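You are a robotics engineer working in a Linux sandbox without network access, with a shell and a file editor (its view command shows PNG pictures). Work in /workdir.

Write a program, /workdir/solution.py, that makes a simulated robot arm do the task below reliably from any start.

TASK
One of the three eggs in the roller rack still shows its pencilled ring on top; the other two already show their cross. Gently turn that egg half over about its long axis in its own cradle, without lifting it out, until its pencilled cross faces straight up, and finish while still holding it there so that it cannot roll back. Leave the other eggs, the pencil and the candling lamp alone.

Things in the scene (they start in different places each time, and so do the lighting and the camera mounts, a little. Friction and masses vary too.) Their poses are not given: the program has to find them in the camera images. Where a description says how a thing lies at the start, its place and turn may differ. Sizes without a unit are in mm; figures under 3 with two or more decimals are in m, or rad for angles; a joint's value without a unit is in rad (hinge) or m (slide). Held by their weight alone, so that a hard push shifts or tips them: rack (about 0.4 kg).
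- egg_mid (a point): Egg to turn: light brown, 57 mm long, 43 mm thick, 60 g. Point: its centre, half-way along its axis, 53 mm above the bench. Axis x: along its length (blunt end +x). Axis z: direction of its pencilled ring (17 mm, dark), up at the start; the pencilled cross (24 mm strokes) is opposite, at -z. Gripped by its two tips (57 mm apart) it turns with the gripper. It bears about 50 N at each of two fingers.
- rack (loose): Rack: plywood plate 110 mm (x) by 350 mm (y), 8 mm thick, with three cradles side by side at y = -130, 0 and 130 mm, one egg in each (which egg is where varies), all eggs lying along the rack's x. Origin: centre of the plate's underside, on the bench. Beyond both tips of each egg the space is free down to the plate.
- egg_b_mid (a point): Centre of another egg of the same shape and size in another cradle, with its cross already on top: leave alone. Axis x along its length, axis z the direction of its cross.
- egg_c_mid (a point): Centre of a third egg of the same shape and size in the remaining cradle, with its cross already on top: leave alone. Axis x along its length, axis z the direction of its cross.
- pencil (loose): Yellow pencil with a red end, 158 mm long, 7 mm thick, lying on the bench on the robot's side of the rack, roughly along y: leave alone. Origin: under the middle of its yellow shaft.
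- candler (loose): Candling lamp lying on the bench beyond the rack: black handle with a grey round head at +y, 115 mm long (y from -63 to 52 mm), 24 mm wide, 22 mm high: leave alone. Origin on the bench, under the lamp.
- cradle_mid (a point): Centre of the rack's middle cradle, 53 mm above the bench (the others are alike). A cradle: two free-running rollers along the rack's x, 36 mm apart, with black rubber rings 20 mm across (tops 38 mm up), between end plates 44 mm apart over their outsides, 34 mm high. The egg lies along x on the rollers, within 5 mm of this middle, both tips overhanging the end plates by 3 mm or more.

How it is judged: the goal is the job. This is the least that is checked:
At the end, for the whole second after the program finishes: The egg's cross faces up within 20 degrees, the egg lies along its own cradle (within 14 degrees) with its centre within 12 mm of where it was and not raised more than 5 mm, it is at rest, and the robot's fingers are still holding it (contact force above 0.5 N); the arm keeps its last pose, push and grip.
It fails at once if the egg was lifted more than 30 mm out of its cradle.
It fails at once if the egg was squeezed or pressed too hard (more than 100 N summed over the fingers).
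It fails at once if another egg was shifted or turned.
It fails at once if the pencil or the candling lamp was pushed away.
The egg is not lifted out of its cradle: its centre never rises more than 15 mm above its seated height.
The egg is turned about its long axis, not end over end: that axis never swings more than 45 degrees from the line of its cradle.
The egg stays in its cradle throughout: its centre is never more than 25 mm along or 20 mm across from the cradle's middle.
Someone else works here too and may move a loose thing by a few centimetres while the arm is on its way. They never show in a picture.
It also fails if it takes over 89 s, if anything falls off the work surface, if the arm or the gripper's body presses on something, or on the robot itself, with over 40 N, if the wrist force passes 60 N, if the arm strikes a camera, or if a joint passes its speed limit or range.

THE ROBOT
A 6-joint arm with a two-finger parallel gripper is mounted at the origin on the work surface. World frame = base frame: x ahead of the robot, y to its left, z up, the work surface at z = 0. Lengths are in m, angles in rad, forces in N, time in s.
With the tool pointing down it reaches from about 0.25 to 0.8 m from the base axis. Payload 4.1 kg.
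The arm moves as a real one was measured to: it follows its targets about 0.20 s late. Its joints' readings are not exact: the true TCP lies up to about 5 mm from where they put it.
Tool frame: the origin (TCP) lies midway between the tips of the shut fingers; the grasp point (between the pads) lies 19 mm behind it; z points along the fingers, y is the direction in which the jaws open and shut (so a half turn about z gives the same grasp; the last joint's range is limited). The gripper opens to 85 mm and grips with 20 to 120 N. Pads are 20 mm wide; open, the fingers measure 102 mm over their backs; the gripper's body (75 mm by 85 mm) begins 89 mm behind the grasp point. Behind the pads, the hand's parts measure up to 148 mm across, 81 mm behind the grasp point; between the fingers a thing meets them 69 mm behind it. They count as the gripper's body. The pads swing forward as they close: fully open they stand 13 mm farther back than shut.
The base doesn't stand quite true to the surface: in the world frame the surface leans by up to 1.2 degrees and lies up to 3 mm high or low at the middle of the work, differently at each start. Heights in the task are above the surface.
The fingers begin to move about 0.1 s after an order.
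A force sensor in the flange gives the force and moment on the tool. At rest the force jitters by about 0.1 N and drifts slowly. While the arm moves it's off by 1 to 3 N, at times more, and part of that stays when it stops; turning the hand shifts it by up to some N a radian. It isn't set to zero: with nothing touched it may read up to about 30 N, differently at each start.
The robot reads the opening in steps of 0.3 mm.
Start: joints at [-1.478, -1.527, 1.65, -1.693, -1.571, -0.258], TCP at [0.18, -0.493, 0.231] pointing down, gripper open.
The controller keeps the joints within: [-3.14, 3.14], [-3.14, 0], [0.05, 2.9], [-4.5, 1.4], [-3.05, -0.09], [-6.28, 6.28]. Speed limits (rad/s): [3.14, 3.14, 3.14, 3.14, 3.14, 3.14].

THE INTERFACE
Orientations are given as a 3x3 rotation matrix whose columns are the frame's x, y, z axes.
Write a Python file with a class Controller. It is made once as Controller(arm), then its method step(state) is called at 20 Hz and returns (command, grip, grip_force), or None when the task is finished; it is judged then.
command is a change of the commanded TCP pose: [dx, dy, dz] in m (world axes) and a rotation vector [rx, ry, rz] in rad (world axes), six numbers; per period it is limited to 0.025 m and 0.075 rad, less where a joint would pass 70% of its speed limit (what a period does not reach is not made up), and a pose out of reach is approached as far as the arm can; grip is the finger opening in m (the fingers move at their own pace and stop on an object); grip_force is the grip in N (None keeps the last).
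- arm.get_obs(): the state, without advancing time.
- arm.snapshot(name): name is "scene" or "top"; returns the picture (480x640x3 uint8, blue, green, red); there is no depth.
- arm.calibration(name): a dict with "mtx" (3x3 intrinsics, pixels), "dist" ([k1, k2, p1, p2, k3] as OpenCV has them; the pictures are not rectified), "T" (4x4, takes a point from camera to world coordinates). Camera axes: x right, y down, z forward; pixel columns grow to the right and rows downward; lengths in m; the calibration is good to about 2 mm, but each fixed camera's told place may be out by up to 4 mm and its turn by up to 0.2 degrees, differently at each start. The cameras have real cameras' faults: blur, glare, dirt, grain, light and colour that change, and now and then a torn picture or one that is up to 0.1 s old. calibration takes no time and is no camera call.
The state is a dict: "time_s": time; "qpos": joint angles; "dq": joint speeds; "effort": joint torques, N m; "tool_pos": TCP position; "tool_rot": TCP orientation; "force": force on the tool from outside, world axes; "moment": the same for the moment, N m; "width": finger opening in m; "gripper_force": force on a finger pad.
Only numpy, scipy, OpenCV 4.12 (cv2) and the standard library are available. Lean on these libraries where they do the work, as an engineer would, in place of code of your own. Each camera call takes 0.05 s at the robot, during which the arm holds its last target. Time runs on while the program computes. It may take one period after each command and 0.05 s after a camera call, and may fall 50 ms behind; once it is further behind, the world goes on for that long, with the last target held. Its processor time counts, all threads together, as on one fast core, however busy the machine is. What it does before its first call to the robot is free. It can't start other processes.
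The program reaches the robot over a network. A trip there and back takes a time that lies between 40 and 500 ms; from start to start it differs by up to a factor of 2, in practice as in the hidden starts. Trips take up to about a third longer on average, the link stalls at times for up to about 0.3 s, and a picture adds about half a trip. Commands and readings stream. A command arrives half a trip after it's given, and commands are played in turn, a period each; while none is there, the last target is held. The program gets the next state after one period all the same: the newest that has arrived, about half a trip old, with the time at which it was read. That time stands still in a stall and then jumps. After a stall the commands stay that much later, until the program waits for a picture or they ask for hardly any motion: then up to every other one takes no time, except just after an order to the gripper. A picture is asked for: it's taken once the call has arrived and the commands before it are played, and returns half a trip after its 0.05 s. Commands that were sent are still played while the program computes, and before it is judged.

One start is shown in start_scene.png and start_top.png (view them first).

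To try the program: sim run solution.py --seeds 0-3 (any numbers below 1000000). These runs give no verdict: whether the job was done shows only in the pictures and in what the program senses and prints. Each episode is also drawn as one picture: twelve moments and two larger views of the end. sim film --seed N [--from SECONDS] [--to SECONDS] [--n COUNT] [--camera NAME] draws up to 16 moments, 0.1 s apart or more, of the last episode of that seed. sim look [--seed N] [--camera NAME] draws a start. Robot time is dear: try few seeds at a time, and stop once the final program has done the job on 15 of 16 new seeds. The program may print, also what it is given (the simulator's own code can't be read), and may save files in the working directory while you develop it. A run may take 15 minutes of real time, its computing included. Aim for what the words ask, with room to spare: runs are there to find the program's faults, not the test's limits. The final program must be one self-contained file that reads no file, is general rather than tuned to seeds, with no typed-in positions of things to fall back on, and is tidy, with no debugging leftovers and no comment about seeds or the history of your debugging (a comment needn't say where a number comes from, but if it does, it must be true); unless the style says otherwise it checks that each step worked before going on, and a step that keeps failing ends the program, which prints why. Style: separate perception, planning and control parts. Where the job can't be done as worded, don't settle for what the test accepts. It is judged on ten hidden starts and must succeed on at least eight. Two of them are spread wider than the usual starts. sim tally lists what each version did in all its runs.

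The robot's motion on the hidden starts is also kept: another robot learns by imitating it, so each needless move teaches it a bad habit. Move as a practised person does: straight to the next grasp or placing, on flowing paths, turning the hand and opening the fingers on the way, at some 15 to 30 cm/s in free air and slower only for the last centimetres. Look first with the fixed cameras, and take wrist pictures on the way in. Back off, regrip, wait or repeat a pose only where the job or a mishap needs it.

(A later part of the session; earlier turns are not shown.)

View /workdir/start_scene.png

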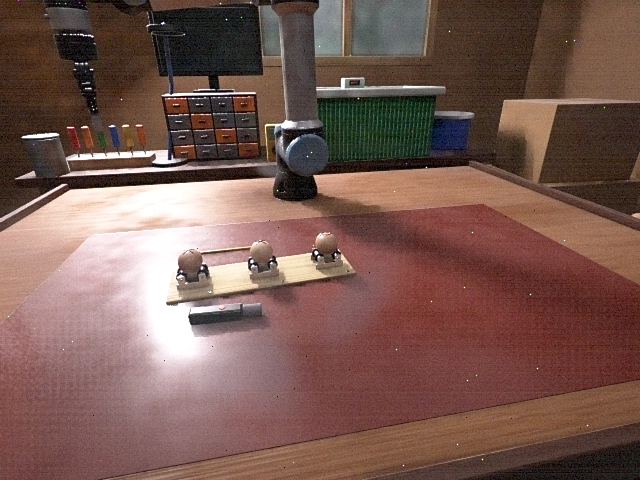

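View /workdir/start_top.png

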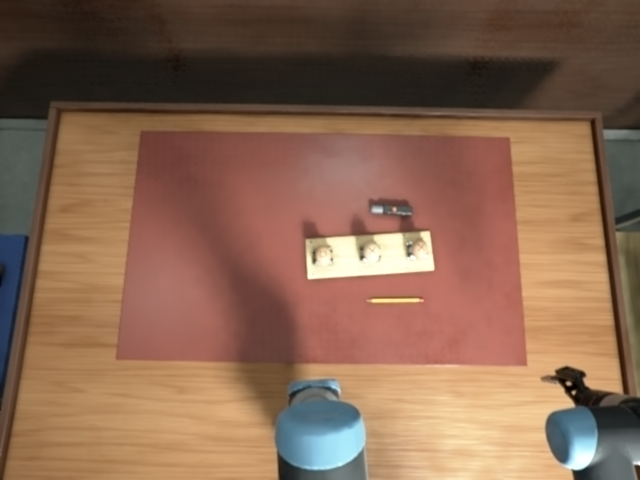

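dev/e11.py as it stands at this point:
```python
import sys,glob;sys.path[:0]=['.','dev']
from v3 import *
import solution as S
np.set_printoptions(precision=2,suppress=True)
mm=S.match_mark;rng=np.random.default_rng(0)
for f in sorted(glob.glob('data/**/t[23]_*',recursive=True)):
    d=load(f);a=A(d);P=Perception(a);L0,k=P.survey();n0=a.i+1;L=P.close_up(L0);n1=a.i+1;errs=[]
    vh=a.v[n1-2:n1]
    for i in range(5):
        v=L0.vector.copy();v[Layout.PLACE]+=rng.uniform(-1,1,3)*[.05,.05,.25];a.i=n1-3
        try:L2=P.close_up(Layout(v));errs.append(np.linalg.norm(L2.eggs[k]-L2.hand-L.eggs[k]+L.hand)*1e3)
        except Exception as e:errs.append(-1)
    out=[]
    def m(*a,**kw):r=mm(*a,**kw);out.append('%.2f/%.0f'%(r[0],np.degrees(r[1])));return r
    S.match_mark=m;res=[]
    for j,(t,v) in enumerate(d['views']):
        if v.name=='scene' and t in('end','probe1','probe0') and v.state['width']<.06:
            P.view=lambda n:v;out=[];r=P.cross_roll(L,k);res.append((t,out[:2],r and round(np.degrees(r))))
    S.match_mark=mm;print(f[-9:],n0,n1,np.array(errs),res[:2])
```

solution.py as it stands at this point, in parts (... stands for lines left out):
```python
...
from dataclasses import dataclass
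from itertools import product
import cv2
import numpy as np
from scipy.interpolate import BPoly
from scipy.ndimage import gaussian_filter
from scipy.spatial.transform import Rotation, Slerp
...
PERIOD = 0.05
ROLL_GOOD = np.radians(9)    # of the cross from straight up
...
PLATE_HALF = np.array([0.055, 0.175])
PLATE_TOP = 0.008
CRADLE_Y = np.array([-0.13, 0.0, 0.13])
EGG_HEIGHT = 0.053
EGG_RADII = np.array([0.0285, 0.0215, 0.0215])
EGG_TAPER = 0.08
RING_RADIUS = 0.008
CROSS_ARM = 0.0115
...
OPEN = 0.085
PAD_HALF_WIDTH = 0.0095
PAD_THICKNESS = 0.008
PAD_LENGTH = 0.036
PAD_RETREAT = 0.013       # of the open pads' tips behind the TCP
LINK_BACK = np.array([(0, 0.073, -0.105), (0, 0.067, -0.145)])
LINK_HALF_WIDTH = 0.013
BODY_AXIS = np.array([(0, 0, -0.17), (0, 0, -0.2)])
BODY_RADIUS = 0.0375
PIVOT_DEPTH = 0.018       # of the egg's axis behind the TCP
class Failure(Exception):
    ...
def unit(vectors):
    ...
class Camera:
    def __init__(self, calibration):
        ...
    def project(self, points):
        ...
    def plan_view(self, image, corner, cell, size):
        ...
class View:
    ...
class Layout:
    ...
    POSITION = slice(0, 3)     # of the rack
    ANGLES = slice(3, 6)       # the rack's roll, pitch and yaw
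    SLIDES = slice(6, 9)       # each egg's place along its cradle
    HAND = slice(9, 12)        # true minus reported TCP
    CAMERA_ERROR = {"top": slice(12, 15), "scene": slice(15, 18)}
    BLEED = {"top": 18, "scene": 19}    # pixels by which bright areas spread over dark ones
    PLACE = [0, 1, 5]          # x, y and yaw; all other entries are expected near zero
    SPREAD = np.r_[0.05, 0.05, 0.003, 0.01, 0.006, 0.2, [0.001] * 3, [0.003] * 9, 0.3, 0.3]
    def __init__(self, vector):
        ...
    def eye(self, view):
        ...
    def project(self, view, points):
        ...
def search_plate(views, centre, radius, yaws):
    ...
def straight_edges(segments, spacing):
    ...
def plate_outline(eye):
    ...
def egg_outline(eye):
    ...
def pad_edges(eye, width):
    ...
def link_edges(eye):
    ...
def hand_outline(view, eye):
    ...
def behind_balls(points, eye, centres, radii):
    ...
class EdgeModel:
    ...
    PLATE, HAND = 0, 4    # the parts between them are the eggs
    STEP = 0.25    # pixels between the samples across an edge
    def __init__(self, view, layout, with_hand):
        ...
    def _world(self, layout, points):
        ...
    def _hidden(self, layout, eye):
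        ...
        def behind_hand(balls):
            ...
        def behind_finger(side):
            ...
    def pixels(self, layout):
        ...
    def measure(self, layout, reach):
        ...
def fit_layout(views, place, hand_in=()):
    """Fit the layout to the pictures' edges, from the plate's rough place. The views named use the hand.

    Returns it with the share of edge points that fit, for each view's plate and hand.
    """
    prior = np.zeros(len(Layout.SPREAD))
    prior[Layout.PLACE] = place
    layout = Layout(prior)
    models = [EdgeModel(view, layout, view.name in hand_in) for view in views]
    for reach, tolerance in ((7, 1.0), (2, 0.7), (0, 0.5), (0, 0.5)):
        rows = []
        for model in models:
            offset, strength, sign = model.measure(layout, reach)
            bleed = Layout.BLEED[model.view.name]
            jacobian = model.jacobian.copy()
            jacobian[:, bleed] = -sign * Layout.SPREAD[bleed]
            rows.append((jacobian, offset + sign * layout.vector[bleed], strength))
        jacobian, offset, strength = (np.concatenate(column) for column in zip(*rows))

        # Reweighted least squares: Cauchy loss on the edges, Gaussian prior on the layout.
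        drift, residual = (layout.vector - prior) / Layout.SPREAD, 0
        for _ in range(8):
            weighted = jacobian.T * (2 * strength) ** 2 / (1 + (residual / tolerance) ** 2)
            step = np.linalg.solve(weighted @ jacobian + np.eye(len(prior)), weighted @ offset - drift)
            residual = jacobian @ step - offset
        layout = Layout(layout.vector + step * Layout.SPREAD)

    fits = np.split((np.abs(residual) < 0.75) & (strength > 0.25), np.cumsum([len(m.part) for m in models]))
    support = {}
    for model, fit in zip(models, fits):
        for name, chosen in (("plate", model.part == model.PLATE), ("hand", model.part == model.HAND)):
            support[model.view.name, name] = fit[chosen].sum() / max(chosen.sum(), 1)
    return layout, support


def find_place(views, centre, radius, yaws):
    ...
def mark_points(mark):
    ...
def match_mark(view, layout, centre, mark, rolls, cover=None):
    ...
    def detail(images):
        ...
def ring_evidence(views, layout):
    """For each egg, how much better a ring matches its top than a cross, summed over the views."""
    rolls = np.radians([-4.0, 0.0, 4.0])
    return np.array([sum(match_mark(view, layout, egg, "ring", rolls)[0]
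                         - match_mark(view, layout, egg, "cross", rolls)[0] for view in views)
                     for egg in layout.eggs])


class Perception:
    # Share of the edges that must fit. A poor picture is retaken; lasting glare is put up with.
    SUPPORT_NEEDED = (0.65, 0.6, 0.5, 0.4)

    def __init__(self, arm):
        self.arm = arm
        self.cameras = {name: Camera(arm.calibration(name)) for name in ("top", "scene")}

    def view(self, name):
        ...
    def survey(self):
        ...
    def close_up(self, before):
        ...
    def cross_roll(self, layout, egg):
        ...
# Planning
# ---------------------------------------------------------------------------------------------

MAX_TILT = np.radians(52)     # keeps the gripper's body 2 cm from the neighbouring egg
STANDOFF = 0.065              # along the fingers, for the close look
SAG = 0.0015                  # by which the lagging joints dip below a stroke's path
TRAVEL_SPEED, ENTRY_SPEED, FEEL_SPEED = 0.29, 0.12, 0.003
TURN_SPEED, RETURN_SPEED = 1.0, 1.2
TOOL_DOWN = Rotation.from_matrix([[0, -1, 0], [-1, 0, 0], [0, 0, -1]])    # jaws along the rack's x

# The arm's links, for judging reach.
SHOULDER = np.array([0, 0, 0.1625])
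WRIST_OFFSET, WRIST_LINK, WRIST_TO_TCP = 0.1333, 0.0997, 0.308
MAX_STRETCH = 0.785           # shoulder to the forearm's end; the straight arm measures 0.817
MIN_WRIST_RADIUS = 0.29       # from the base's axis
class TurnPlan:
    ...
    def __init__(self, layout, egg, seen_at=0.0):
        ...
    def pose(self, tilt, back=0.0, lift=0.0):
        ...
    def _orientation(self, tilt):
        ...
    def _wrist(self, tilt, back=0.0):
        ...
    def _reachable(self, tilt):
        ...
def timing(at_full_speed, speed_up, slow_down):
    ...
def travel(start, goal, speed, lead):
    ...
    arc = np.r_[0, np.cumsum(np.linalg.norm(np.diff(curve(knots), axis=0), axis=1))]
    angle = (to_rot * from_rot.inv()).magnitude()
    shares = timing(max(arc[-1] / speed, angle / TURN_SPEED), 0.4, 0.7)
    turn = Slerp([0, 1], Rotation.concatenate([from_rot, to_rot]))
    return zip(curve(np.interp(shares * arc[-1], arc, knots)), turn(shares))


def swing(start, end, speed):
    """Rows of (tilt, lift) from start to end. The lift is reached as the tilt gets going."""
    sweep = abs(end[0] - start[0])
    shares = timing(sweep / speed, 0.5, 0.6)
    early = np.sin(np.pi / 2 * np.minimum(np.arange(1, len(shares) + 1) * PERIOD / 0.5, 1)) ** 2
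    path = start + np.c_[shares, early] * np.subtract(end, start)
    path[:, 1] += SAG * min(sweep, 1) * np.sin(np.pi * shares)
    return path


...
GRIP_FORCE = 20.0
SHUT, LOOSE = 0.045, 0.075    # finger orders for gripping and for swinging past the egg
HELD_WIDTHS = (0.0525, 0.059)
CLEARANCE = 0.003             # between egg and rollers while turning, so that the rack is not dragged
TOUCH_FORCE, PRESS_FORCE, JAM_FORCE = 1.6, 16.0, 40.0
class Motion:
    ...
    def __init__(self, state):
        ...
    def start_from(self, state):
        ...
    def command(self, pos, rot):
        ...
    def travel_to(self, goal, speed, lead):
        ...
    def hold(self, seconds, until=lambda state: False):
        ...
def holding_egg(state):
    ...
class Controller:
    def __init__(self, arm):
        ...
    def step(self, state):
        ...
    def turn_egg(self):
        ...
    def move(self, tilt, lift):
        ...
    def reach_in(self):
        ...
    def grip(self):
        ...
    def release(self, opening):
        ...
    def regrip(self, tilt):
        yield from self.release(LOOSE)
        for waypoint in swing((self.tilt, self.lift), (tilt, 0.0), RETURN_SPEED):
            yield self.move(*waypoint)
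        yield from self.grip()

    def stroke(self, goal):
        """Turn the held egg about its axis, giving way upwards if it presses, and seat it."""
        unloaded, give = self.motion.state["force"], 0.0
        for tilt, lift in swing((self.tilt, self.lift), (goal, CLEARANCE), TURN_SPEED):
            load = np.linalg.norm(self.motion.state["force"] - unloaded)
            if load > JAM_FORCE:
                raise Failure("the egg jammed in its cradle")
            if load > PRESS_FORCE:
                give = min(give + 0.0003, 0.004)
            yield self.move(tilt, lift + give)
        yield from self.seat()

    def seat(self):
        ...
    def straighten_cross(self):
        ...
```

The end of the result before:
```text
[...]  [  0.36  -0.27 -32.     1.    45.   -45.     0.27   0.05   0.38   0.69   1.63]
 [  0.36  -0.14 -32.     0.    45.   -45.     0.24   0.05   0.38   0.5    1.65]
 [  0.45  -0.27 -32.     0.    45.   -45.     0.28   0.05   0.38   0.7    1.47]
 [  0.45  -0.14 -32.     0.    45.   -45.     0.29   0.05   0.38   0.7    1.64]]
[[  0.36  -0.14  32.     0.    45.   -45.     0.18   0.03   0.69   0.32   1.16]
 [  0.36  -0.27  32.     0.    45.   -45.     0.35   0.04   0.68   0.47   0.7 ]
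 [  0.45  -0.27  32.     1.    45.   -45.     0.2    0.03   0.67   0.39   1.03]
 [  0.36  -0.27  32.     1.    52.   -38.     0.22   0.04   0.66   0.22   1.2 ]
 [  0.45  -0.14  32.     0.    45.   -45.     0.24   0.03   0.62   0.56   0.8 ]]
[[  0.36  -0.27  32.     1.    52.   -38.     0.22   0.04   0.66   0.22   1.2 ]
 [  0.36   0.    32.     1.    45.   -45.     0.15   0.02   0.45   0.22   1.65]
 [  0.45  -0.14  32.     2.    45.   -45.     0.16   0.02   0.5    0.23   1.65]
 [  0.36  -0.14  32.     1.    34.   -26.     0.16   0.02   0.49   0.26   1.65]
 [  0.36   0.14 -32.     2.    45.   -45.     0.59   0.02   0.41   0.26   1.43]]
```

```bash
cd /workdir; python3 - <<'E'
s=open('solution.py').read()
def rep(a,b,n=1):
    global s
    assert s.count(a)==n,(a,s.count(a));s=s.replace(a,b)
rep("TURN_SPEED, RETURN_SPEED = 1.0, 1.2\n","TURN_SPEED = 1.05\n")
rep("def swing(start, end, speed):","def swing(start, end):");rep("timing(sweep / speed,","timing(sweep / TURN_SPEED,");rep(", RETURN_SPEED):","):");rep("(goal, CLEARANCE), TURN_SPEED):","(goal, CLEARANCE)):")
open('solution.py','w').write(s)
E
cat solution.py; awk 'length>120' solution.py
```

```text
"""Turn the egg that shows a ring half over in its roller cradle.

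The hand grips the egg by its tips and tilts about the egg's axis. The neighbouring eggs limit the
tilt, so the half turn takes two strokes with a regrip between them (more at the edge of the reach).
A few millimetres between the egg's axis and the pivot would lift the egg or press it into the
rollers, so just short of the egg the hand is located in the same pictures as the rack.

Units: m, rad, N, s. A positive tilt leans the wrist towards the rack's -y.
"""
from dataclasses import dataclass
from itertools import product

import cv2
import numpy as np
from scipy.interpolate import BPoly
from scipy.ndimage import gaussian_filter
from scipy.spatial.transform import Rotation, Slerp

cv2.setNumThreads(1)

PERIOD = 0.05
ROLL_GOOD = np.radians(9)    # of the cross from straight up

# Rack and eggs, in the rack's frame.
PLATE_HALF = np.array([0.055, 0.175])
PLATE_TOP = 0.008
CRADLE_Y = np.array([-0.13, 0.0, 0.13])
EGG_HEIGHT = 0.053
EGG_RADII = np.array([0.0285, 0.0215, 0.0215])
EGG_TAPER = 0.08
RING_RADIUS = 0.008
CROSS_ARM = 0.0115

# Gripper, in the tool frame.
OPEN = 0.085
PAD_HALF_WIDTH = 0.0095
PAD_THICKNESS = 0.008
PAD_LENGTH = 0.036
PAD_RETREAT = 0.013       # of the open pads' tips behind the TCP
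LINK_BACK = np.array([(0, 0.073, -0.105), (0, 0.067, -0.145)])
LINK_HALF_WIDTH = 0.013
BODY_AXIS = np.array([(0, 0, -0.17), (0, 0, -0.2)])
BODY_RADIUS = 0.0375
PIVOT_DEPTH = 0.018       # of the egg's axis behind the TCP


class Failure(Exception):
    """A step did not work; the message says why."""


def unit(vectors):
    return vectors / np.linalg.norm(vectors, axis=-1, keepdims=True)


# ---------------------------------------------------------------------------------------------
# Perception
# ---------------------------------------------------------------------------------------------

class Camera:
    def __init__(self, calibration):
        self.mtx = np.array(calibration["mtx"], float)
        self.dist = np.array(calibration["dist"], float)
        pose = np.array(calibration["T"], float)
        self.rot, self.pos = pose[:3, :3], pose[:3, 3]

    def project(self, points):
        local = (points.reshape(-1, 3) - self.pos) @ self.rot
        pixels, _ = cv2.projectPoints(local, np.zeros(3), np.zeros(3), self.mtx, self.dist)
        return pixels.reshape(points.shape[:-1] + (2,))

    def plan_view(self, image, corner, cell, size):
        """The picture redrawn on a level square grid: columns along x, rows along y."""
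        grid_to_camera = self.rot.T @ np.column_stack([[cell, 0, 0], [0, cell, 0], corner - self.pos])
        maps = cv2.initUndistortRectifyMap(self.mtx, self.dist, np.linalg.inv(grid_to_camera),
                                           np.eye(3), (size, size), cv2.CV_32FC1)
        return cv2.remap(image, *maps, cv2.INTER_LINEAR)


@dataclass
class View:
    """A picture with its camera and the robot's state when it was taken."""
    name: str
    camera: Camera
    image: np.ndarray
    state: dict


class Layout:
    """What is estimated from the pictures, kept in one vector."""
    POSITION = slice(0, 3)     # of the rack
    ANGLES = slice(3, 6)       # the rack's roll, pitch and yaw
    SLIDES = slice(6, 9)       # each egg's place along its cradle
    HAND = slice(9, 12)        # true minus reported TCP
    CAMERA_ERROR = {"top": slice(12, 15), "scene": slice(15, 18)}
    BLEED = {"top": 18, "scene": 19}    # pixels by which bright areas spread over dark ones
    PLACE = [0, 1, 5]          # x, y and yaw; all other entries are expected near zero
    SPREAD = np.r_[0.05, 0.05, 0.003, 0.01, 0.006, 0.2, [0.001] * 3, [0.003] * 9, 0.3, 0.3]

    def __init__(self, vector):
        self.vector = vector
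        self.origin = vector[self.POSITION]
        self.rot = Rotation.from_euler("xyz", vector[self.ANGLES]).as_matrix()
        self.eggs = self.origin + np.c_[vector[self.SLIDES], CRADLE_Y, [EGG_HEIGHT] * 3] @ self.rot.T
        self.hand = vector[self.HAND]

    def eye(self, view):
        return view.camera.pos - self.vector[self.CAMERA_ERROR[view.name]]

    def project(self, view, points):
        return view.camera.project(points + self.vector[self.CAMERA_ERROR[view.name]])


def search_plate(views, centre, radius, yaws):
    """Rough (x, y, yaw) of the plate: the rectangle that stands out best on all four sides."""
    cell = 0.005
    half = round((radius + 0.2) / cell)
    size = 2 * half + 1
    corner = np.r_[np.subtract(centre, half * cell), PLATE_TOP]
    from_centre = cell * np.hypot(*np.mgrid[-half:half + 1, -half:half + 1])
    plywood = 0
    for view in views:
        plan = view.camera.plan_view(view.image, corner, cell, size)
        blue, green, _ = cv2.split(np.log(plan.astype(np.float32) + 10))
        # From above the plate is bright, often burnt out; from the side the mat's glare outshines it.
        cue, weight = (green, 1) if view.name == "top" else (3 * (green - blue), 0.4)
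        background = np.median(cue[from_centre < 0.3])
        plywood = plywood + weight * np.clip(cue - background, 0, 0.6)

    width, length = np.round(2 * PLATE_HALF / cell).astype(int)
    candidates = []
    for yaw in yaws:
        turn = cv2.getRotationMatrix2D((half, half), np.degrees(yaw), 1)
        upright = cv2.warpAffine(plywood, turn, (size, size), borderMode=cv2.BORDER_REPLICATE)
        score = 0
        for axis, strip, reach in ((1, (2, length), width // 2), (0, (width, 2), length // 2)):
            mean = cv2.blur(upright, strip)
            for side in (-1, 1):
                step = np.roll(mean, side * (reach - 1), axis) - np.roll(mean, side * (reach + 1), axis)
                score = score + np.sqrt(np.maximum(step, 0))
        _, best, _, (column, row) = cv2.minMaxLoc(score, np.uint8(from_centre < radius))
        xy = corner[:2] + cell * cv2.invertAffineTransform(turn) @ [column - 0.5, row - 0.5, 1]
        candidates.append((best, *xy, yaw))
    return max(candidates)[1:]


def straight_edges(segments, spacing):
    """Points along line segments, and their tangents."""
    points, tangents = [], []
    for start, end in np.array(segments, float):
        count = max(2, round(np.linalg.norm(end - start) / spacing))
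        points.append(np.linspace(start, end, count + 2)[1:-1])
        tangents.append(np.tile(unit(end - start), (count, 1)))
    return np.vstack(points), np.vstack(tangents)


def plate_outline(eye):
    """The rim of the plate's top, and the foot of the sides that are turned well towards eye."""
    corners = PLATE_HALF * np.array([(1, 1), (-1, 1), (-1, -1), (1, -1)])
    segments = []
    for start, end in zip(corners, np.roll(corners, 1, 0)):
        side_shows = unit(start + end) @ unit(eye)[:2] > 0.55
        for height in (PLATE_TOP, 0) if side_shows else (PLATE_TOP,):
            segments.append([(*start, height), (*end, height)])
    return straight_edges(segments, 0.008)


def egg_outline(eye):
    """An egg's silhouette about its centre, seen from eye."""
    sight = unit(eye / EGG_RADII)
    up = unit(np.cross(sight, [0, 1, 0]))
    angles = np.linspace(0, 2 * np.pi, 28, endpoint=False)[:, None]
    circle = np.cos(angles) * up + np.sin(angles) * np.cross(sight, up)
    points = circle * EGG_RADII * (1 + EGG_TAPER * circle[:, :1] * [0, 1, 1])
    return points, unit(np.roll(points, 1, 0) - np.roll(points, -1, 0))


def pad_edges(eye, width):
    """The silhouettes of the two open pads."""
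    segments = []
    for side in (-1, 1):
        box = np.sort([[-PAD_HALF_WIDTH, PAD_HALF_WIDTH],
                       [side * width / 2, side * (width / 2 + PAD_THICKNESS)],
                       [-PAD_RETREAT - PAD_LENGTH, -PAD_RETREAT]])
        facing = np.c_[eye < box[:, 0], eye > box[:, 1]]
        for (along, a, b), i, j in product(((0, 1, 2), (1, 0, 2), (2, 0, 1)), (0, 1), (0, 1)):
            joins_finger = b == 2 and j == 0
            if facing[a, i] != facing[b, j] and not joins_finger:
                ends = np.empty((2, 3))
                ends[:, along], ends[:, a], ends[:, b] = box[along], box[a, i], box[b, j]
                segments.append(ends)
    return segments


def link_edges(eye):
    """The outer silhouettes of the links that carry the open fingers."""
    segments = []
    for side in (-1, 1):
        ends = LINK_BACK * [1, side, 1]
        normal = np.cross(ends[1] - ends[0], eye - ends[0])
        segments.append(ends + [LINK_HALF_WIDTH * np.sign(side * normal[0] * normal[1]), 0, 0])
    return segments


def hand_outline(view, eye):
    """The open hand's clearest edges in the tool frame. From above, the grey pads are too faint."""
    fingers = link_edges(eye) if view.name == "top" else pad_edges(eye, view.state["width"])
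    flank = BODY_RADIUS * unit(np.cross(eye, [0, 0, 1]))
    body = [BODY_AXIS + flank, BODY_AXIS - flank]
    return straight_edges(fingers + body, 0.003)


def behind_balls(points, eye, centres, radii):
    """Which points are hidden from eye by one of the balls."""
    offsets = centres - points[:, None]
    along = np.einsum("pbk,pk->pb", offsets, unit(eye - points))
    return ((along > 0) & ((offsets ** 2).sum(2) - along ** 2 < np.square(radii))).any(1)


class EdgeModel:
    """The edges of plate, eggs and hand that one view shows, and their search in its picture."""
    PLATE, HAND = 0, 4    # the parts between them are the eggs
    STEP = 0.25    # pixels between the samples across an edge

    def __init__(self, view, layout, with_hand):
        self.view = view
        self.image = cv2.GaussianBlur(view.image.astype(np.float32), (0, 0), 0.6)
        state, eye = view.state, layout.eye(view)
        self.pixel_size = np.linalg.norm(eye - layout.origin) / view.camera.mtx[0, 0]
        outlines = [plate_outline((eye - layout.origin) @ layout.rot)]
        outlines += [egg_outline((eye - egg) @ layout.rot) for egg in layout.eggs]
        if with_hand:
            outlines.append(hand_outline(view, (eye - state["tool_pos"]) @ state["tool_rot"]))
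        self.part = np.concatenate([[i] * len(points) for i, (points, _) in enumerate(outlines)])
        self.points, tangents = (np.vstack(column) for column in zip(*outlines))
        shown = ~self._hidden(layout, eye)
        self.part, self.points, tangents = self.part[shown], self.points[shown], tangents[shown]

        pixels = self.pixels(layout)
        ahead = layout.project(view, self._world(layout, self.points + 0.001 * tangents))
        self.tangents = unit(ahead - pixels)
        self.normals = self.tangents[:, ::-1] * [1, -1]
        # Pixels that each edge moves along its normal per SPREAD of each entry of the layout.
        self.jacobian = np.column_stack([
            ((self.pixels(Layout(layout.vector + 0.01 * step)) - pixels) * self.normals).sum(1) / 0.01
            for step in np.diag(Layout.SPREAD)])

    def _world(self, layout, points):
        state = self.view.state
        origins = np.vstack([layout.origin, layout.eggs, state["tool_pos"] + layout.hand])
        on_hand = self.part[:, None] == self.HAND
        return origins[self.part] + np.where(on_hand, points @ state["tool_rot"].T, points @ layout.rot.T)

    def _hidden(self, layout, eye):
        state, points = self.view.state, self._world(layout, self.points)

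        def behind_hand(balls):
            balls = np.array(balls)
            centres = balls[:, :3] @ state["tool_rot"].T + state["tool_pos"]
            return behind_balls(points, eye, centres, balls[:, 3])

        def behind_finger(side):
            return behind_hand([(0, side * (state["width"] / 2 + 0.005), -back, 0.009 + back / 6)
                                for back in (0.02, 0.03, 0.04, 0.05, 0.06, 0.08, 0.1)])

        on_hand = self.part == self.HAND
        on_pad = on_hand & (self.points[:, 2] > -PAD_RETREAT - PAD_LENGTH)
        cradles = np.vstack([layout.eggs, layout.eggs - [0, 0, 0.025]])
        hidden = (self.part == self.PLATE) & behind_balls(points, eye, cradles, np.repeat([0.027, 0.036], 3))
        for side in (-1, 1):
            hidden |= behind_finger(side) & (~on_hand | on_pad & (side * self.points[:, 1] < 0))
        wrist = [(0, 0, -back, 0.04 + back / 12) for back in np.arange(0.13, 0.36, 0.03)]
        wrist += [(0, towards_base, -0.3, 0.06) for towards_base in (0.05, 0.1)]
        return hidden | behind_hand(wrist) & ~on_hand

    def pixels(self, layout):
        return layout.project(self.view, self._world(layout, self.points))

    def measure(self, layout, reach):
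        """For each model point: the picture's edge offset along the normal, its strength and sign.

        Rack and hand are each first shifted as a whole, by up to reach pixels, onto their edges.
        """
        middle = round((1.5 * reach + 3) / self.STEP)
        offsets = np.arange(-middle - 2, middle + 3) * self.STEP
        lines = self.pixels(layout)[:, None] + offsets[:, None] * self.normals[:, None]
        profiles = sum(cv2.remap(self.image, (lines + aside * self.tangents[:, None]).astype(np.float32),
                                 None, cv2.INTER_LINEAR) for aside in (-0.7, 0.7)) / 2
        gradient, offsets = profiles[:, 4:] - profiles[:, :-4], offsets[2:-2]
        contrast = np.linalg.norm(gradient, axis=2)
        strength = contrast / (contrast + 25)

        expected = np.zeros(len(lines))
        shifts = np.array(list(product(np.arange(-reach, reach + 0.1, 0.5), repeat=2)))
        distance = np.linalg.norm(shifts, axis=1) * self.pixel_size
        # The joint readings put the hand within a few millimetres; edges further off are something else.
        for group, penalty in ((self.part != self.HAND, 0), (self.part == self.HAND, (distance / 0.02) ** 2)):
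            moves = self.normals[group] @ shifts.T
            votes = np.take_along_axis(strength[group], np.round(moves / self.STEP).astype(int) + middle, 1)
            expected[group] = moves[:, np.argmax(votes.sum(0) - penalty * group.sum())]

        is_peak = (contrast >= np.roll(contrast, 1, 1)) & (contrast > np.roll(contrast, -1, 1))
        nearness = np.exp(-0.5 * ((offsets - expected[:, None]) / 1.5) ** 2)
        found = np.arange(len(lines)), (strength * nearness * is_peak).argmax(1)
        return offsets[found[1]], strength[found], np.sign(gradient[found].sum(1))


def fit_layout(views, place, hand_in=()):
    """Fit the layout to the pictures' edges, from the plate's rough place. The views named use the hand.

    Returns it with the share of edge points that fit, for each view's plate and hand.
    """
    prior = np.zeros(len(Layout.SPREAD))
    prior[Layout.PLACE] = place
    layout = Layout(prior)
    models = [EdgeModel(view, layout, view.name in hand_in) for view in views]
    for reach, tolerance in ((7, 1.0), (2, 0.7), (0, 0.5), (0, 0.5)):
        rows = []
        for model in models:
            offset, strength, sign = model.measure(layout, reach)
            bleed = Layout.BLEED[model.view.name]
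            jacobian = model.jacobian.copy()
< truncated lines 322-413 >
...("top", "scene")}

    def view(self, name):
        image = self.arm.snapshot(name)
        return View(name, self.cameras[name], image, self.arm.get_obs())

    def survey(self):
        """Find the rack anywhere in front of the robot. Returns it and the ringed egg's index."""
        evidence = np.zeros(3)
        for needed in self.SUPPORT_NEEDED:
            views = [self.view(name) for name in self.cameras]
            place = find_place(views, (0.55, 0.0), 0.42, np.radians(np.arange(-60, 61, 2.5)))
            layout, support = fit_layout(views, place)
            if min(support["top", "plate"], support["scene", "plate"]) < needed:
                continue
            evidence += ring_evidence(views, layout)
            runner_up, best = np.sort(evidence)[-2:]
            if best - runner_up > 0.4:
                return layout, int(evidence.argmax())
        raise Failure("could not tell which egg shows the ring" if evidence.any() else "could not find the rack")

    def close_up(self, before):
        """Find the rack again, as it may have been moved, together with the open hand beside it."""
        x, y, yaw = before.vector[Layout.PLACE]
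        for needed in self.SUPPORT_NEEDED:
            views = [self.view(name) for name in self.cameras]
            place = find_place(views, (x, y), 0.1, yaw + np.radians(np.arange(-24, 25, 1.5)))
            layout, support = fit_layout(views, place, hand_in=("top", "scene"))
            if support["top", "hand"] < 0.4:
                layout, support = fit_layout(views, place, hand_in=("scene",))
            plate = min(support["top", "plate"], support["scene", "plate"])
            if plate >= needed and support["scene", "hand"] >= 0.75 * needed:
                return layout
        raise Failure("could not locate the rack and the fingers from close by")

    def cross_roll(self, layout, egg):
        """How far the held and seated egg's cross is rolled from straight up, or None if it can't be seen."""
        centre = layout.eggs[egg] + [0, 0, 0.0015]    # a held egg does not sink right in
        for _ in range(2):
            view = self.view("scene")
            tcp, rot = view.state["tool_pos"] + layout.hand, view.state["tool_rot"]
            near = np.sign((view.camera.pos - tcp) @ rot[:, 1])
            finger = np.array([(side * (0.011 + back / 25), near * out, -back)
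                               for side in (-1, 1) for back in (0, 0.08) for out in (0.026, 0.037 + back / 5)])
            for rolls in (np.radians(np.arange(-24, 25, 2)), np.radians(np.arange(-40, 101, 4))):
                score, roll = match_mark(view, layout, centre, "cross", rolls, cover=finger @ rot.T + tcp)
                # A match that calls for more turning has to be the clearer one.
                if rolls[0] < roll < rolls[-1] and score > (0.45 if abs(roll) <= ROLL_GOOD else 0.6):
                    return roll
        return None


# ---------------------------------------------------------------------------------------------
# Planning
# ---------------------------------------------------------------------------------------------

MAX_TILT = np.radians(52)     # keeps the gripper's body 2 cm from the neighbouring egg
STANDOFF = 0.065              # along the fingers, for the close look
SAG = 0.0015                  # by which the lagging joints dip below a stroke's path
TRAVEL_SPEED, ENTRY_SPEED, FEEL_SPEED = 0.29, 0.12, 0.003
TURN_SPEED = 1.05
TOOL_DOWN = Rotation.from_matrix([[0, -1, 0], [-1, 0, 0], [0, 0, -1]])    # jaws along the rack's x

# The arm's links, for judging reach.
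SHOULDER = np.array([0, 0, 0.1625])
WRIST_OFFSET, WRIST_LINK, WRIST_TO_TCP = 0.1333, 0.0997, 0.308
MAX_STRETCH = 0.785           # shoulder to the forearm's end; the straight arm measures 0.817
MIN_WRIST_RADIUS = 0.29       # from the base's axis


class TurnPlan:
    """Tool poses about one egg's axis, and the tilts between which the strokes run.

    seen_at is the tilt at which the layout's hand error was measured.
    """

    def __init__(self, layout, egg, seen_at=0.0):
        self.rack = Rotation.from_matrix(layout.rot)
        self.centre, self.hand = layout.eggs[egg], layout.hand
        self.seen_base = self._wrist(seen_at)[2]
        tilts = [tilt for tilt in np.linspace(-MAX_TILT, MAX_TILT, 53) if self._reachable(tilt)]
        if not tilts or tilts[-1] - tilts[0] < np.radians(30):
            raise Failure("the arm has no room to turn the egg where it lies")
        self.low, self.high = tilts[0], tilts[-1]
        strokes = np.ceil(np.pi / (self.high - self.low) - 1e-6)
        sweep = np.pi / strokes
        self.start = np.clip(sweep / 2, self.low + sweep, self.high)
        self.end = self.start - sweep

    def pose(self, tilt, back=0.0, lift=0.0):
        """The pose to command, drawn back along the fingers and raised."""
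        rot = self._orientation(tilt)
        # The hand's error comes mostly from the joints beyond the base, so it swings round with it.
        error = Rotation.from_euler("z", self._wrist(tilt)[2] - self.seen_base).apply(self.hand)
        return self.centre - error + rot.apply([0, 0, PIVOT_DEPTH - back]) + [0, 0, lift], rot

    def _orientation(self, tilt):
        return self.rack * Rotation.from_euler("x", tilt) * TOOL_DOWN

    def _wrist(self, tilt, back=0.0):
        """The wrist's position, the fingers' direction and the base joint's angle."""
        fingers = self._orientation(tilt).apply([0, 0, 1])
        wrist = self.centre - (WRIST_TO_TCP - PIVOT_DEPTH + back) * fingers
        base = np.arctan2(wrist[1], wrist[0]) - np.arcsin(min(1, WRIST_OFFSET / np.hypot(*wrist[:2])))
        return wrist, fingers, base

    def _reachable(self, tilt):
        # The hand comes in on the side of positive tilts, and needs room to stand off there.
        wrist, fingers, base = self._wrist(tilt, back=STANDOFF if tilt > 0 else 0.0)
        aside = np.array([-np.sin(base), np.cos(base), 0])
        forearm_end = wrist - WRIST_LINK * unit(np.cross(fingers, aside)) - WRIST_OFFSET * aside
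        return np.hypot(*wrist[:2]) > MIN_WRIST_RADIUS and np.linalg.norm(forearm_end - SHOULDER) < MAX_STRETCH


def timing(at_full_speed, speed_up, slow_down):
    """Share of the way covered after each period, from the times for the way and for two smooth ramps."""
    duration = max(at_full_speed + (speed_up + slow_down) / 2, speed_up + slow_down)
    t = np.arange(0.5, np.ceil(duration / PERIOD)) * PERIOD
    ramp = np.minimum(np.minimum(t / speed_up, t[::-1] / slow_down), 1)
    covered = np.cumsum(np.sin(np.pi / 2 * ramp) ** 2)
    return covered / covered[-1]


def travel(start, goal, speed, lead):
    """Poses on a curve that arrives along the fingers; the larger lead, the earlier it lines up."""
    (from_pos, from_rot), (to_pos, to_rot) = start, goal
    run_in = to_rot.apply([0, 0, lead * np.linalg.norm(to_pos - from_pos)])
    controls = np.array([from_pos, to_pos - run_in, to_pos])
    curve = BPoly(controls[:, None], [0, 1])
    knots = np.linspace(0, 1, 100)
    arc = np.r_[0, np.cumsum(np.linalg.norm(np.diff(curve(knots), axis=0), axis=1))]
    angle = (to_rot * from_rot.inv()).magnitude()
    shares = timing(max(arc[-1] / speed, angle / TURN_SPEED), 0.4, 0.7)
    turn = Slerp([0, 1], Rotation.concatenate([from_rot, to_rot]))
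    return zip(curve(np.interp(shares * arc[-1], arc, knots)), turn(shares))


def swing(start, end):
    """Rows of (tilt, lift) from start to end. The lift is reached as the tilt gets going."""
    sweep = abs(end[0] - start[0])
    shares = timing(sweep / TURN_SPEED, 0.5, 0.6)
    early = np.sin(np.pi / 2 * np.minimum(np.arange(1, len(shares) + 1) * PERIOD / 0.5, 1)) ** 2
    path = start + np.c_[shares, early] * np.subtract(end, start)
    path[:, 1] += SAG * min(sweep, 1) * np.sin(np.pi * shares)
    return path


# ---------------------------------------------------------------------------------------------
# Control
# ---------------------------------------------------------------------------------------------

GRIP_FORCE = 20.0
SHUT, LOOSE = 0.045, 0.075    # finger orders for gripping and for swinging past the egg
HELD_WIDTHS = (0.0525, 0.059)
CLEARANCE = 0.003             # between egg and rollers while turning, so that the rack is not dragged
TOUCH_FORCE, PRESS_FORCE, JAM_FORCE = 1.6, 16.0, 40.0


class Motion:
    """Turns poses into commands. Its generators yield one command per period."""

    def __init__(self, state):
        self.opening = OPEN
        self.start_from(state)

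    def start_from(self, state):
        self.state = state
        self.pose = state["tool_pos"].copy(), Rotation.from_matrix(state["tool_rot"])

    def command(self, pos, rot):
        change = np.r_[pos - self.pose[0], (rot * self.pose[1].inv()).as_rotvec()]
        self.pose = pos, rot
        return change, self.opening, GRIP_FORCE

    def travel_to(self, goal, speed, lead):
        for pose in travel(self.pose, goal, speed, lead):
            yield self.command(*pose)

    def hold(self, seconds, until=lambda state: False):
        """Keep the pose. Returns whether the condition was met in time."""
        for _ in range(round(seconds / PERIOD)):
            yield self.command(*self.pose)
            if until(self.state):
                return True
        return False


def holding_egg(state):
    return state["gripper_force"] > GRIP_FORCE / 2 and HELD_WIDTHS[0] < state["width"] < HELD_WIDTHS[1]


class Controller:
    def __init__(self, arm):
        self.arm = arm
        self.perception = Perception(arm)
        self.motion = Motion(arm.get_obs())
        self.layout = self.egg = self.plan = None
        self.tilt = self.lift = 0.0
        self.job = self.turn_egg()

    def step(self, state):
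        self.motion.state = state
        try:
            return next(self.job, None)
        except Failure as failure:
            print(f"Stopped: {failure}.")
            return None

    def turn_egg(self):
        self.layout, self.egg = self.perception.survey()
        self.plan = TurnPlan(self.layout, self.egg)
        yield from self.reach_in()
        yield from self.grip()
        remaining = np.pi
        while True:
            sweep = min(remaining, self.tilt - self.plan.end)
            yield from self.stroke(self.tilt - sweep)
            remaining -= sweep
            if remaining < ROLL_GOOD / 2:
                break
            yield from self.regrip(self.plan.start)
        roll = yield from self.straighten_cross()
        if not holding_egg(self.arm.get_obs()):
            raise Failure("the egg slipped from the fingers")
        if roll is None:
            print("Holding the egg after half a turn, but its cross could not be seen.")
        else:
            print(f"Holding the egg with its cross {abs(np.degrees(roll)):.0f} degrees from straight up.")

    def move(self, tilt, lift):
        self.tilt, self.lift = tilt, lift
        return self.motion.command(*self.plan.pose(tilt, lift=lift))

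    def reach_in(self):
        """Bring the open fingers round the egg's tips, with a close look just short of it."""
        for _ in range(4):
            tilt, expected = self.plan.start, self.plan.centre
            yield from self.motion.travel_to(self.plan.pose(tilt, back=STANDOFF), TRAVEL_SPEED, lead=0.2)
            yield from self.motion.hold(0.2)
            self.layout = self.perception.close_up(self.layout)
            self.plan = TurnPlan(self.layout, self.egg, seen_at=tilt)
            self.motion.start_from(self.arm.get_obs())
            if np.linalg.norm(self.plan.centre - expected) < 0.012:
                break
        else:
            raise Failure("the rack keeps moving")
        self.tilt, self.lift = self.plan.start, 0.0
        yield from self.motion.travel_to(self.plan.pose(self.tilt), ENTRY_SPEED, lead=0.9)

    def grip(self):
        """Close on the egg's tips. After a miss, back off and come in again."""
        for attempt in range(3):
            if attempt:
                yield from self.release(OPEN)
                yield from self.reach_in()
            self.motion.opening = SHUT
            if (yield from self.motion.hold(1.5, until=holding_egg)):
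                return
        raise Failure("could not grip the egg by its tips")

    def release(self, opening):
        self.motion.opening = opening
        if not (yield from self.motion.hold(2.0, until=lambda state: state["width"] > HELD_WIDTHS[1])):
            raise Failure("the fingers did not open")

    def regrip(self, tilt):
        yield from self.release(LOOSE)
        for waypoint in swing((self.tilt, self.lift), (tilt, 0.0)):
            yield self.move(*waypoint)
        yield from self.grip()

    def stroke(self, goal):
        """Turn the held egg about its axis, giving way upwards if it presses, and seat it."""
        unloaded, give = self.motion.state["force"], 0.0
        for tilt, lift in swing((self.tilt, self.lift), (goal, CLEARANCE)):
            load = np.linalg.norm(self.motion.state["force"] - unloaded)
            if load > JAM_FORCE:
                raise Failure("the egg jammed in its cradle")
            if load > PRESS_FORCE:
                give = min(give + 0.0003, 0.004)
            yield self.move(tilt, lift + give)
        yield from self.seat()

    def seat(self):
        """Lower the held egg until the rollers are felt."""
        lowest = self.lift - 0.012
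        pushes = []
        while len(pushes) < 6 or np.mean(pushes[-2:]) - np.median(pushes[:-2]) < TOUCH_FORCE:
            if self.lift < lowest:
                raise Failure("the egg did not meet the rollers")
            yield self.move(self.tilt, self.lift - FEEL_SPEED * PERIOD)
            state = self.motion.state
            if not holding_egg(state):
                raise Failure("the egg slipped from the fingers")
            # The force reading shifts while the hand is still turning.
            if (Rotation.from_matrix(state["tool_rot"]) * self.motion.pose[1].inv()).magnitude() < 0.06:
                pushes.append(state["force"][2])
        # The commands have run ahead of the readings: ease back to where the touch was felt.
        felt = self.lift + state["tool_pos"][2] - self.motion.pose[0][2]
        for lift in np.linspace(self.lift, felt, 3)[1:]:
            yield self.move(self.tilt, lift)

    def straighten_cross(self):
        """Look at the cross and turn it the rest of the way. Returns the roll last seen."""
        low, high = self.plan.low, self.plan.high
        for _ in range(4):
            roll = self.perception.cross_roll(self.layout, self.egg)
            if roll is None or abs(roll) <= ROLL_GOOD:
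                return roll
            if not low - ROLL_GOOD <= self.tilt - roll <= high + ROLL_GOOD:
                yield from self.regrip(np.clip(self.plan.end + roll, low, high))
            yield from self.stroke(np.clip(self.tilt - roll, low, high))
        raise Failure("the cross does not come to the top")
```

```bash
cd /workdir; python3 - <<'E'
s=open('solution.py').read()
def rep(a,b,n=1):
    global s
    assert s.count(a)==n,(a,s.count(a));s=s.replace(a,b)
rep('''        shown = ~self._hidden(layout, eye)
''','''        size = np.array(view.image.shape[1::-1])
        in_frame = (np.abs(self.pixels(layout) - size / 2) < size / 2 - 8).all(1)
        shown = in_frame & ~self._hidden(layout, eye)
''')
rep("fit[chosen].sum() / max(chosen.sum(), 1)","fit[chosen].mean() if chosen.any() else 1.0")
rep("Returns it with the share of edge points that fit, for each view's plate and hand.","Returns it with the share of the visible edge points that fit, for each view's plate and hand.")
rep("place = find_place(views, (0.55, 0.0), 0.42, np.radians","place = find_place(views, self.AREA_CENTRE, self.AREA_RADIUS, np.radians")
rep("class Perception:\n","class Perception:\n    AREA_CENTRE, AREA_RADIUS = (0.55, 0.0), 0.42    # searched for the rack\n")
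rep('''The hand grips the egg by its tips and tilts about the egg's axis. The neighbouring eggs limit the
tilt, so the half turn takes two strokes with a regrip between them (more at the edge of the reach).
A few millimetres between the egg's axis and the pivot would lift the egg or press it into the
rollers, so just short of the egg the hand is located in the same pictures as the rack.
''','''The hand grips the egg by its tips and tilts about the egg's axis. The neighbouring eggs limit the
tilt, so the half turn takes two strokes with a regrip between them (more at the edge of the reach).
A few millimetres between the egg's axis and the pivot would lift the egg or press it into the
rollers, so just short of the egg the hand is located in the same pictures as the rack. During a
stroke the egg stays down between the rollers, just clear of them, and it is then seated by feel.
''')
rep('''    BLEED = {"top": 18, "scene": 19}    # pixels by which bright areas spread over dark ones
    PLACE = [0, 1, 5]          # x, y and yaw; all other entries are expected near zero
''','''    BLEED = {"top": 18, "scene": 19}    # pixels by which bright areas spread over dark ones
    PLACE = [0, 1, 5]          # x, y and yaw; all other entries are expected near zero
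    # How far each entry is expected to stray (one standard deviation).
''')
open('solution.py','w').write(s)
E
sed -n 305,420p solution.py; python3 dev/e11.py | cut -c1-150; sim run solution.py --seeds 100-103
```

```text
        is_peak = (contrast >= np.roll(contrast, 1, 1)) & (contrast > np.roll(contrast, -1, 1))
        nearness = np.exp(-0.5 * ((offsets - expected[:, None]) / 1.5) ** 2)
        found = np.arange(len(lines)), (strength * nearness * is_peak).argmax(1)
        return offsets[found[1]], strength[found], np.sign(gradient[found].sum(1))


def fit_layout(views, place, hand_in=()):
    """Fit the layout to the pictures' edges, from the plate's rough place. The views named use the hand.

    Returns it with the share of the visible edge points that fit, for each view's plate and hand.
    """
    prior = np.zeros(len(Layout.SPREAD))
    prior[Layout.PLACE] = place
    layout = Layout(prior)
    models = [EdgeModel(view, layout, view.name in hand_in) for view in views]
    for reach, tolerance in ((7, 1.0), (2, 0.7), (0, 0.5), (0, 0.5)):
        rows = []
        for model in models:
            offset, strength, sign = model.measure(layout, reach)
            bleed = Layout.BLEED[model.view.name]
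            jacobian = model.jacobian.copy()
            jacobian[:, bleed] = -sign * Layout.SPREAD[bleed]
            rows.append((jacobian, offset + sign * layout.vector[bleed], strength))
        jacobian, offset, strength = (np.concatenate(column) for column in zip(*rows))

        # Reweighted least squares: Cauchy loss on the edges, Gaussian prior on the layout.
        drift, residual = (layout.vector - prior) / Layout.SPREAD, 0
        for _ in range(8):
            weighted = jacobian.T * (2 * strength) ** 2 / (1 + (residual / tolerance) ** 2)
            step = np.linalg.solve(weighted @ jacobian + np.eye(len(prior)), weighted @ offset - drift)
            residual = jacobian @ step - offset
        layout = Layout(layout.vector + step * Layout.SPREAD)

    fits = np.split((np.abs(residual) < 0.75) & (strength > 0.25), np.cumsum([len(m.part) for m in models]))
    support = {}
    for model, fit in zip(models, fits):
        for name, chosen in (("plate", model.part == model.PLATE), ("hand", model.part == model.HAND)):
            support[model.view.name, name] = fit[chosen].mean() if chosen.any() else 1.0
    return layout, support


def find_place(views, centre, radius, yaws):
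    """The plate's (x, y, yaw), searched for near centre and then fitted in the view from above."""
    rough = search_plate(views, centre, radius, yaws)
    layout, _ = fit_layout([view for view in views if view.name == "top"], rough)
    return layout.vector[Layout.PLACE]


def mark_points(mark):
    """The "ring" or the "cross", drawn on top of an egg."""
    if mark == "ring":
        angles = np.linspace(0, 2 * np.pi, 28, endpoint=False)
        flat = RING_RADIUS * np.c_[np.cos(angles), np.sin(angles)]
    else:
        stroke = np.linspace(-CROSS_ARM, CROSS_ARM, 14) / np.sqrt(2)
        flat = np.r_[np.c_[stroke, stroke], np.c_[stroke, -stroke]]
    return np.c_[flat, EGG_RADII[2] * np.sqrt(1 - ((flat / EGG_RADII[:2]) ** 2).sum(1))]


def match_mark(view, layout, centre, mark, rolls, cover=None):
    """Best correlation of a mark with the egg at centre, and the roll at which it is found.

    cover: corners of a convex thing in front of the egg.
    """
    line_blur, shading_blur = {"top": (0.9, 1.6), "scene": (0.6, 1.2)}[view.name]
    eye = (layout.eye(view) - centre) @ layout.rot
    rim = layout.project(view, 0.93 * egg_outline(eye)[0] @ layout.rot.T + centre)
    corner = np.floor(rim.min(0)) - 3
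    size = (np.ceil(rim.max(0)) + 4 - corner).astype(int)
    patch = cv2.getRectSubPix(view.image, size, corner + (size - 1) / 2)
    shell = np.zeros(size[::-1], np.float32)
    cv2.fillConvexPoly(shell, np.int32(16 * (rim - corner)), 1, shift=4)
    if cover is not None:
        cv2.fillConvexPoly(shell, cv2.convexHull(np.int32(16 * (layout.project(view, cover) - corner))), 0, shift=4)

    def detail(images):
        shading = gaussian_filter(images * shell, shading_blur, axes=(-2, -1))
        return images - shading / np.maximum(gaussian_filter(shell, shading_blur), 1e-3)

    points = mark_points(mark) @ Rotation.from_euler("x", rolls[:, None]).as_matrix().swapaxes(1, 2)
    facing = points / EGG_RADII ** 2 @ eye > 0
    slides = np.outer(np.arange(-0.004, 0.0031, 0.001), [1, 0, 0])
    pixels = layout.project(view, (points[:, None] + slides[:, None]) @ layout.rot.T + centre) - corner
    across, down = (np.exp(-0.5 * ((np.arange(size[i]) - pixels[..., i, None]) / line_blur) ** 2) for i in (0, 1))
    ink = down.swapaxes(2, 3) @ (across * facing[:, None, :, None])
    weight = gaussian_filter(np.minimum(ink, 1).max((0, 1)), 1.0) * shell + 1e-9
    templates = detail(np.tanh(ink / ink.max()))

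    darkness = -detail(np.log(patch.mean(2) + 10))
    highlight = 1.5 * np.sqrt(np.average(darkness ** 2, weights=weight))
    darkness = np.maximum(darkness, -highlight)
    energy = (templates ** 2 * weight).sum((2, 3)) * ((darkness ** 2 + 0.004 ** 2) * weight).sum()
    scores = (templates * darkness * weight).sum((2, 3)) / np.sqrt(energy + 1e-9)
    visible = (ink * shell).sum((2, 3)) / (2 * np.pi * line_blur ** 2 * points.shape[1])
    scores = (scores * np.minimum(visible / 0.45, 1)).max(1)
    return scores.max(), rolls[scores.argmax()]


def ring_evidence(views, layout):
    """For each egg, how much better a ring matches its top than a cross, summed over the views."""
    rolls = np.radians([-4.0, 0.0, 4.0])
    return np.array([sum(match_mark(view, layout, egg, "ring", rolls)[0]
                         - match_mark(view, layout, egg, "cross", rolls)[0] for view in views)
                     for egg in layout.eggs])


class Perception:
    AREA_CENTRE, AREA_RADIUS = (0.55, 0.0), 0.42    # searched for the rack
    # Share of the edges that must fit. A poor picture is retaken; lasting glare is put up with.
    SUPPORT_NEEDED = (0.65, 0.6, 0.5, 0.4)

    def __init__(self, arm):
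        self.arm = arm
        self.cameras = {name: Camera(arm.calibration(name)) for name in ("top", "scene")}

    def view(self, name):
_1865.pkl 2 4 [0.13 0.04 0.19 0.13 0.1 ] [('end', ['0.80/2'], 2), ('end', ['0.77/2'], 2)]
_2742.pkl 2 4 [0.14 0.16 0.1  0.33 0.18] [('end', ['0.74/2'], 2), ('end', ['0.68/4'], 4)]
_6444.pkl 2 4 [0.26 0.09 0.05 0.05 0.09] [('end', ['0.55/6'], 6), ('end', ['0.54/4'], 4)]
_4556.pkl 2 4 [0.14 0.16 0.18 0.28 0.16] [('end', ['0.76/-6'], -6), ('end', ['0.76/-2'], -2)]
_3076.pkl 2 4 [0.2  0.16 0.3  0.16 0.2 ] [('end', ['0.55/8'], 8), ('end', ['0.60/2'], 2)]
_6432.pkl 2 4 [0.35 0.16 0.21 0.23 0.05] [('end', ['0.18/24', '0.15/24'], None)]
_6444.pkl 2 4 [0.23 0.25 0.15 0.22 0.18] [('end', ['0.52/-2'], -2), ('end', ['0.62/0'], np.float64(0.0))]
_6432.pkl 2 4 [0.37 0.24 0.15 0.31 0.24] [('end', ['0.62/4'], 4), ('end', ['0.46/-6'], -6)]
_4097.pkl 2 4 [0.07 0.07 0.1  0.19 0.09] [('end', ['0.50/0'], np.float64(0.0)), ('end', ['0.60/-4'], -4)]
_7321.pkl 2 4 [0.06 0.18 0.2  0.2  0.12] [('end', ['0.43/20', '0.41/20'], None), ('end', ['0.35/20', '0.33/16'], None)]
_7321.pkl 2 4 [0.03 0.07 0.12 0.11 0.1 ] [('end', ['0.85/0'], np.float64(0.0)), ('end', ['0.79/-2'], -2)]
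_2459.pkl 2 4 [0.16 0.11 0.07 0.13 0.06] []
1_122.pkl 2 4 [0.04 0.05 0.11 0.05 0.2 ] [('end', ['0.73/2'], 2), ('end', ['0.73/0'], np.float64(0.0))]
_2546.pkl 2 4 [0.14 0.08 0.06 0.09 0.04] [('end', ['0.79/0'], np.float64(0.0)), ('end', ['0.80/0'], np.float64(0.0))]
_8423.pkl 2 4 [0.13 0.07 0.12 0.16 0.07] [('end', ['0.66/0'], np.float64(0.0)), ('end', ['0.64/-2'], -2)]
_8851.pkl 2 4 [0.2  0.26 0.28 0.16 0.22] [('end', ['0.64/-2'], -2), ('end', ['0.63/-4'], -4)]
_2459.pkl 2 4 [0.1  0.19 0.07 0.1  0.15] [('end', ['0.81/2'], 2), ('end', ['0.78/2'], 2)]
_4122.pkl 2 4 [0.1  0.12 0.13 0.16 0.17] [('end', ['0.68/4'], 4), ('end', ['0.46/4'], 4)]
_7270.pkl 2 4 [0.16 0.23 0.06 0.06 0.26] [('end', ['0.62/2'], 2), ('end', ['0.62/0'], np.float64(0.0))]
_7902.pkl 2 4 [0.3  0.25 0.16 0.16 0.31] [('end', ['0.75/0'], np.float64(0.0)), ('end', ['0.73/-2'], -2)]
_7608.pkl 2 4 [0.2  0.16 0.14 0.14 0.24] [('end', ['0.80/-2'], -2), ('end', ['0.74/-2'], -2)]
_8671.pkl 2 4 [0.14 0.22 0.16 0.16 0.14] [('end', ['0.74/-2'], -2), ('end', ['0.78/-2'], -2)]
88168.pkl 2 4 [0.14 0.13 0.12 0.11 0.12] [('probe0', ['0.14/-12', '0.13/-12'], None), ('probe1', ['0.74/4'], 4)]
88893.pkl 2 4 [0.14 0.09 0.28 0.15 0.21] [('probe0', ['0.48/-22', '0.75/92'], 92), ('probe1', ['0.61/-2'], -2)]
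94767.pkl 2 4 [0.11 0.21 0.09 0.17 0.18] [('probe0', ['0.14/24', '0.73/96'], 96), ('probe1', ['0.57/8'], 8)]
94864.pkl 2 4 [0.21 0.16 0.15 0.18 0.12] [('probe0', ['0.15/2', '0.15/-36'], None), ('probe1', ['0.77/-2'], -2)]
_3175.pkl 2 4 [0.31 0.2  0.1  0.17 0.1 ] [('end', ['0.21/-6', '0.78/36'], 36), ('end', ['0.79/2'], 2)]
_6025.pkl 2 4 [0.11 0.02 0.09 0.13 0.06] [('end', ['0.41/22', '0.34/20'], None), ('end', ['0.41/22', '0.34/20'], None)]
_2057.pkl 2 4 [0.15 0.15 0.1  0.06 0.08] [('end', ['0.18/22', '0.20/24'], None), ('end', ['0.18/18', '0.23/28'], None)]
seed 100: ran (16.89 s, 0.23 s of it while the program computed)
  peaks (forces smoothed over 0.04 s; joint_speed as a share of its limit): {'wrist_N': 9.19, 'joint_speed': 0.33}
  printed:
    Holding the egg with its cross 0 degrees from straight up.
seed 101: ran (17.93 s, 0.19 s of it while the program computed)
  peaks (forces smoothed over 0.04 s; joint_speed as a share of its limit): {'wrist_N': 5.34, 'joint_speed': 0.33}
  printed:
    Holding the egg with its cross 2 degrees from straight up.
seed 102: ran (16.05 s, 0.28 s of it while the program computed)
  peaks (forces smoothed over 0.04 s; joint_speed as a share of its limit): {'wrist_N': 8.01, 'joint_speed': 0.34}
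  printed:
    Holding the egg with its cross 0 degrees from straight up.
seed 103: ran (16.09 s, 0.27 s of it while the program computed)
  peaks (forces smoothed over 0.04 s; joint_speed as a share of its limit): {'wrist_N': 8.75, 'joint_speed': 0.42}
  printed:
    Holding the egg with its cross 8 degrees from straight up.
seed 100 drawn, picture: /workdir/pics/film_36_100.png
seed 101 drawn, picture: /workdir/pics/film_36_101.png
seed 102 drawn, picture: /workdir/pics/film_36_102.png
seed 103 drawn, picture: /workdir/pics/film_36_103.png
4 run
```

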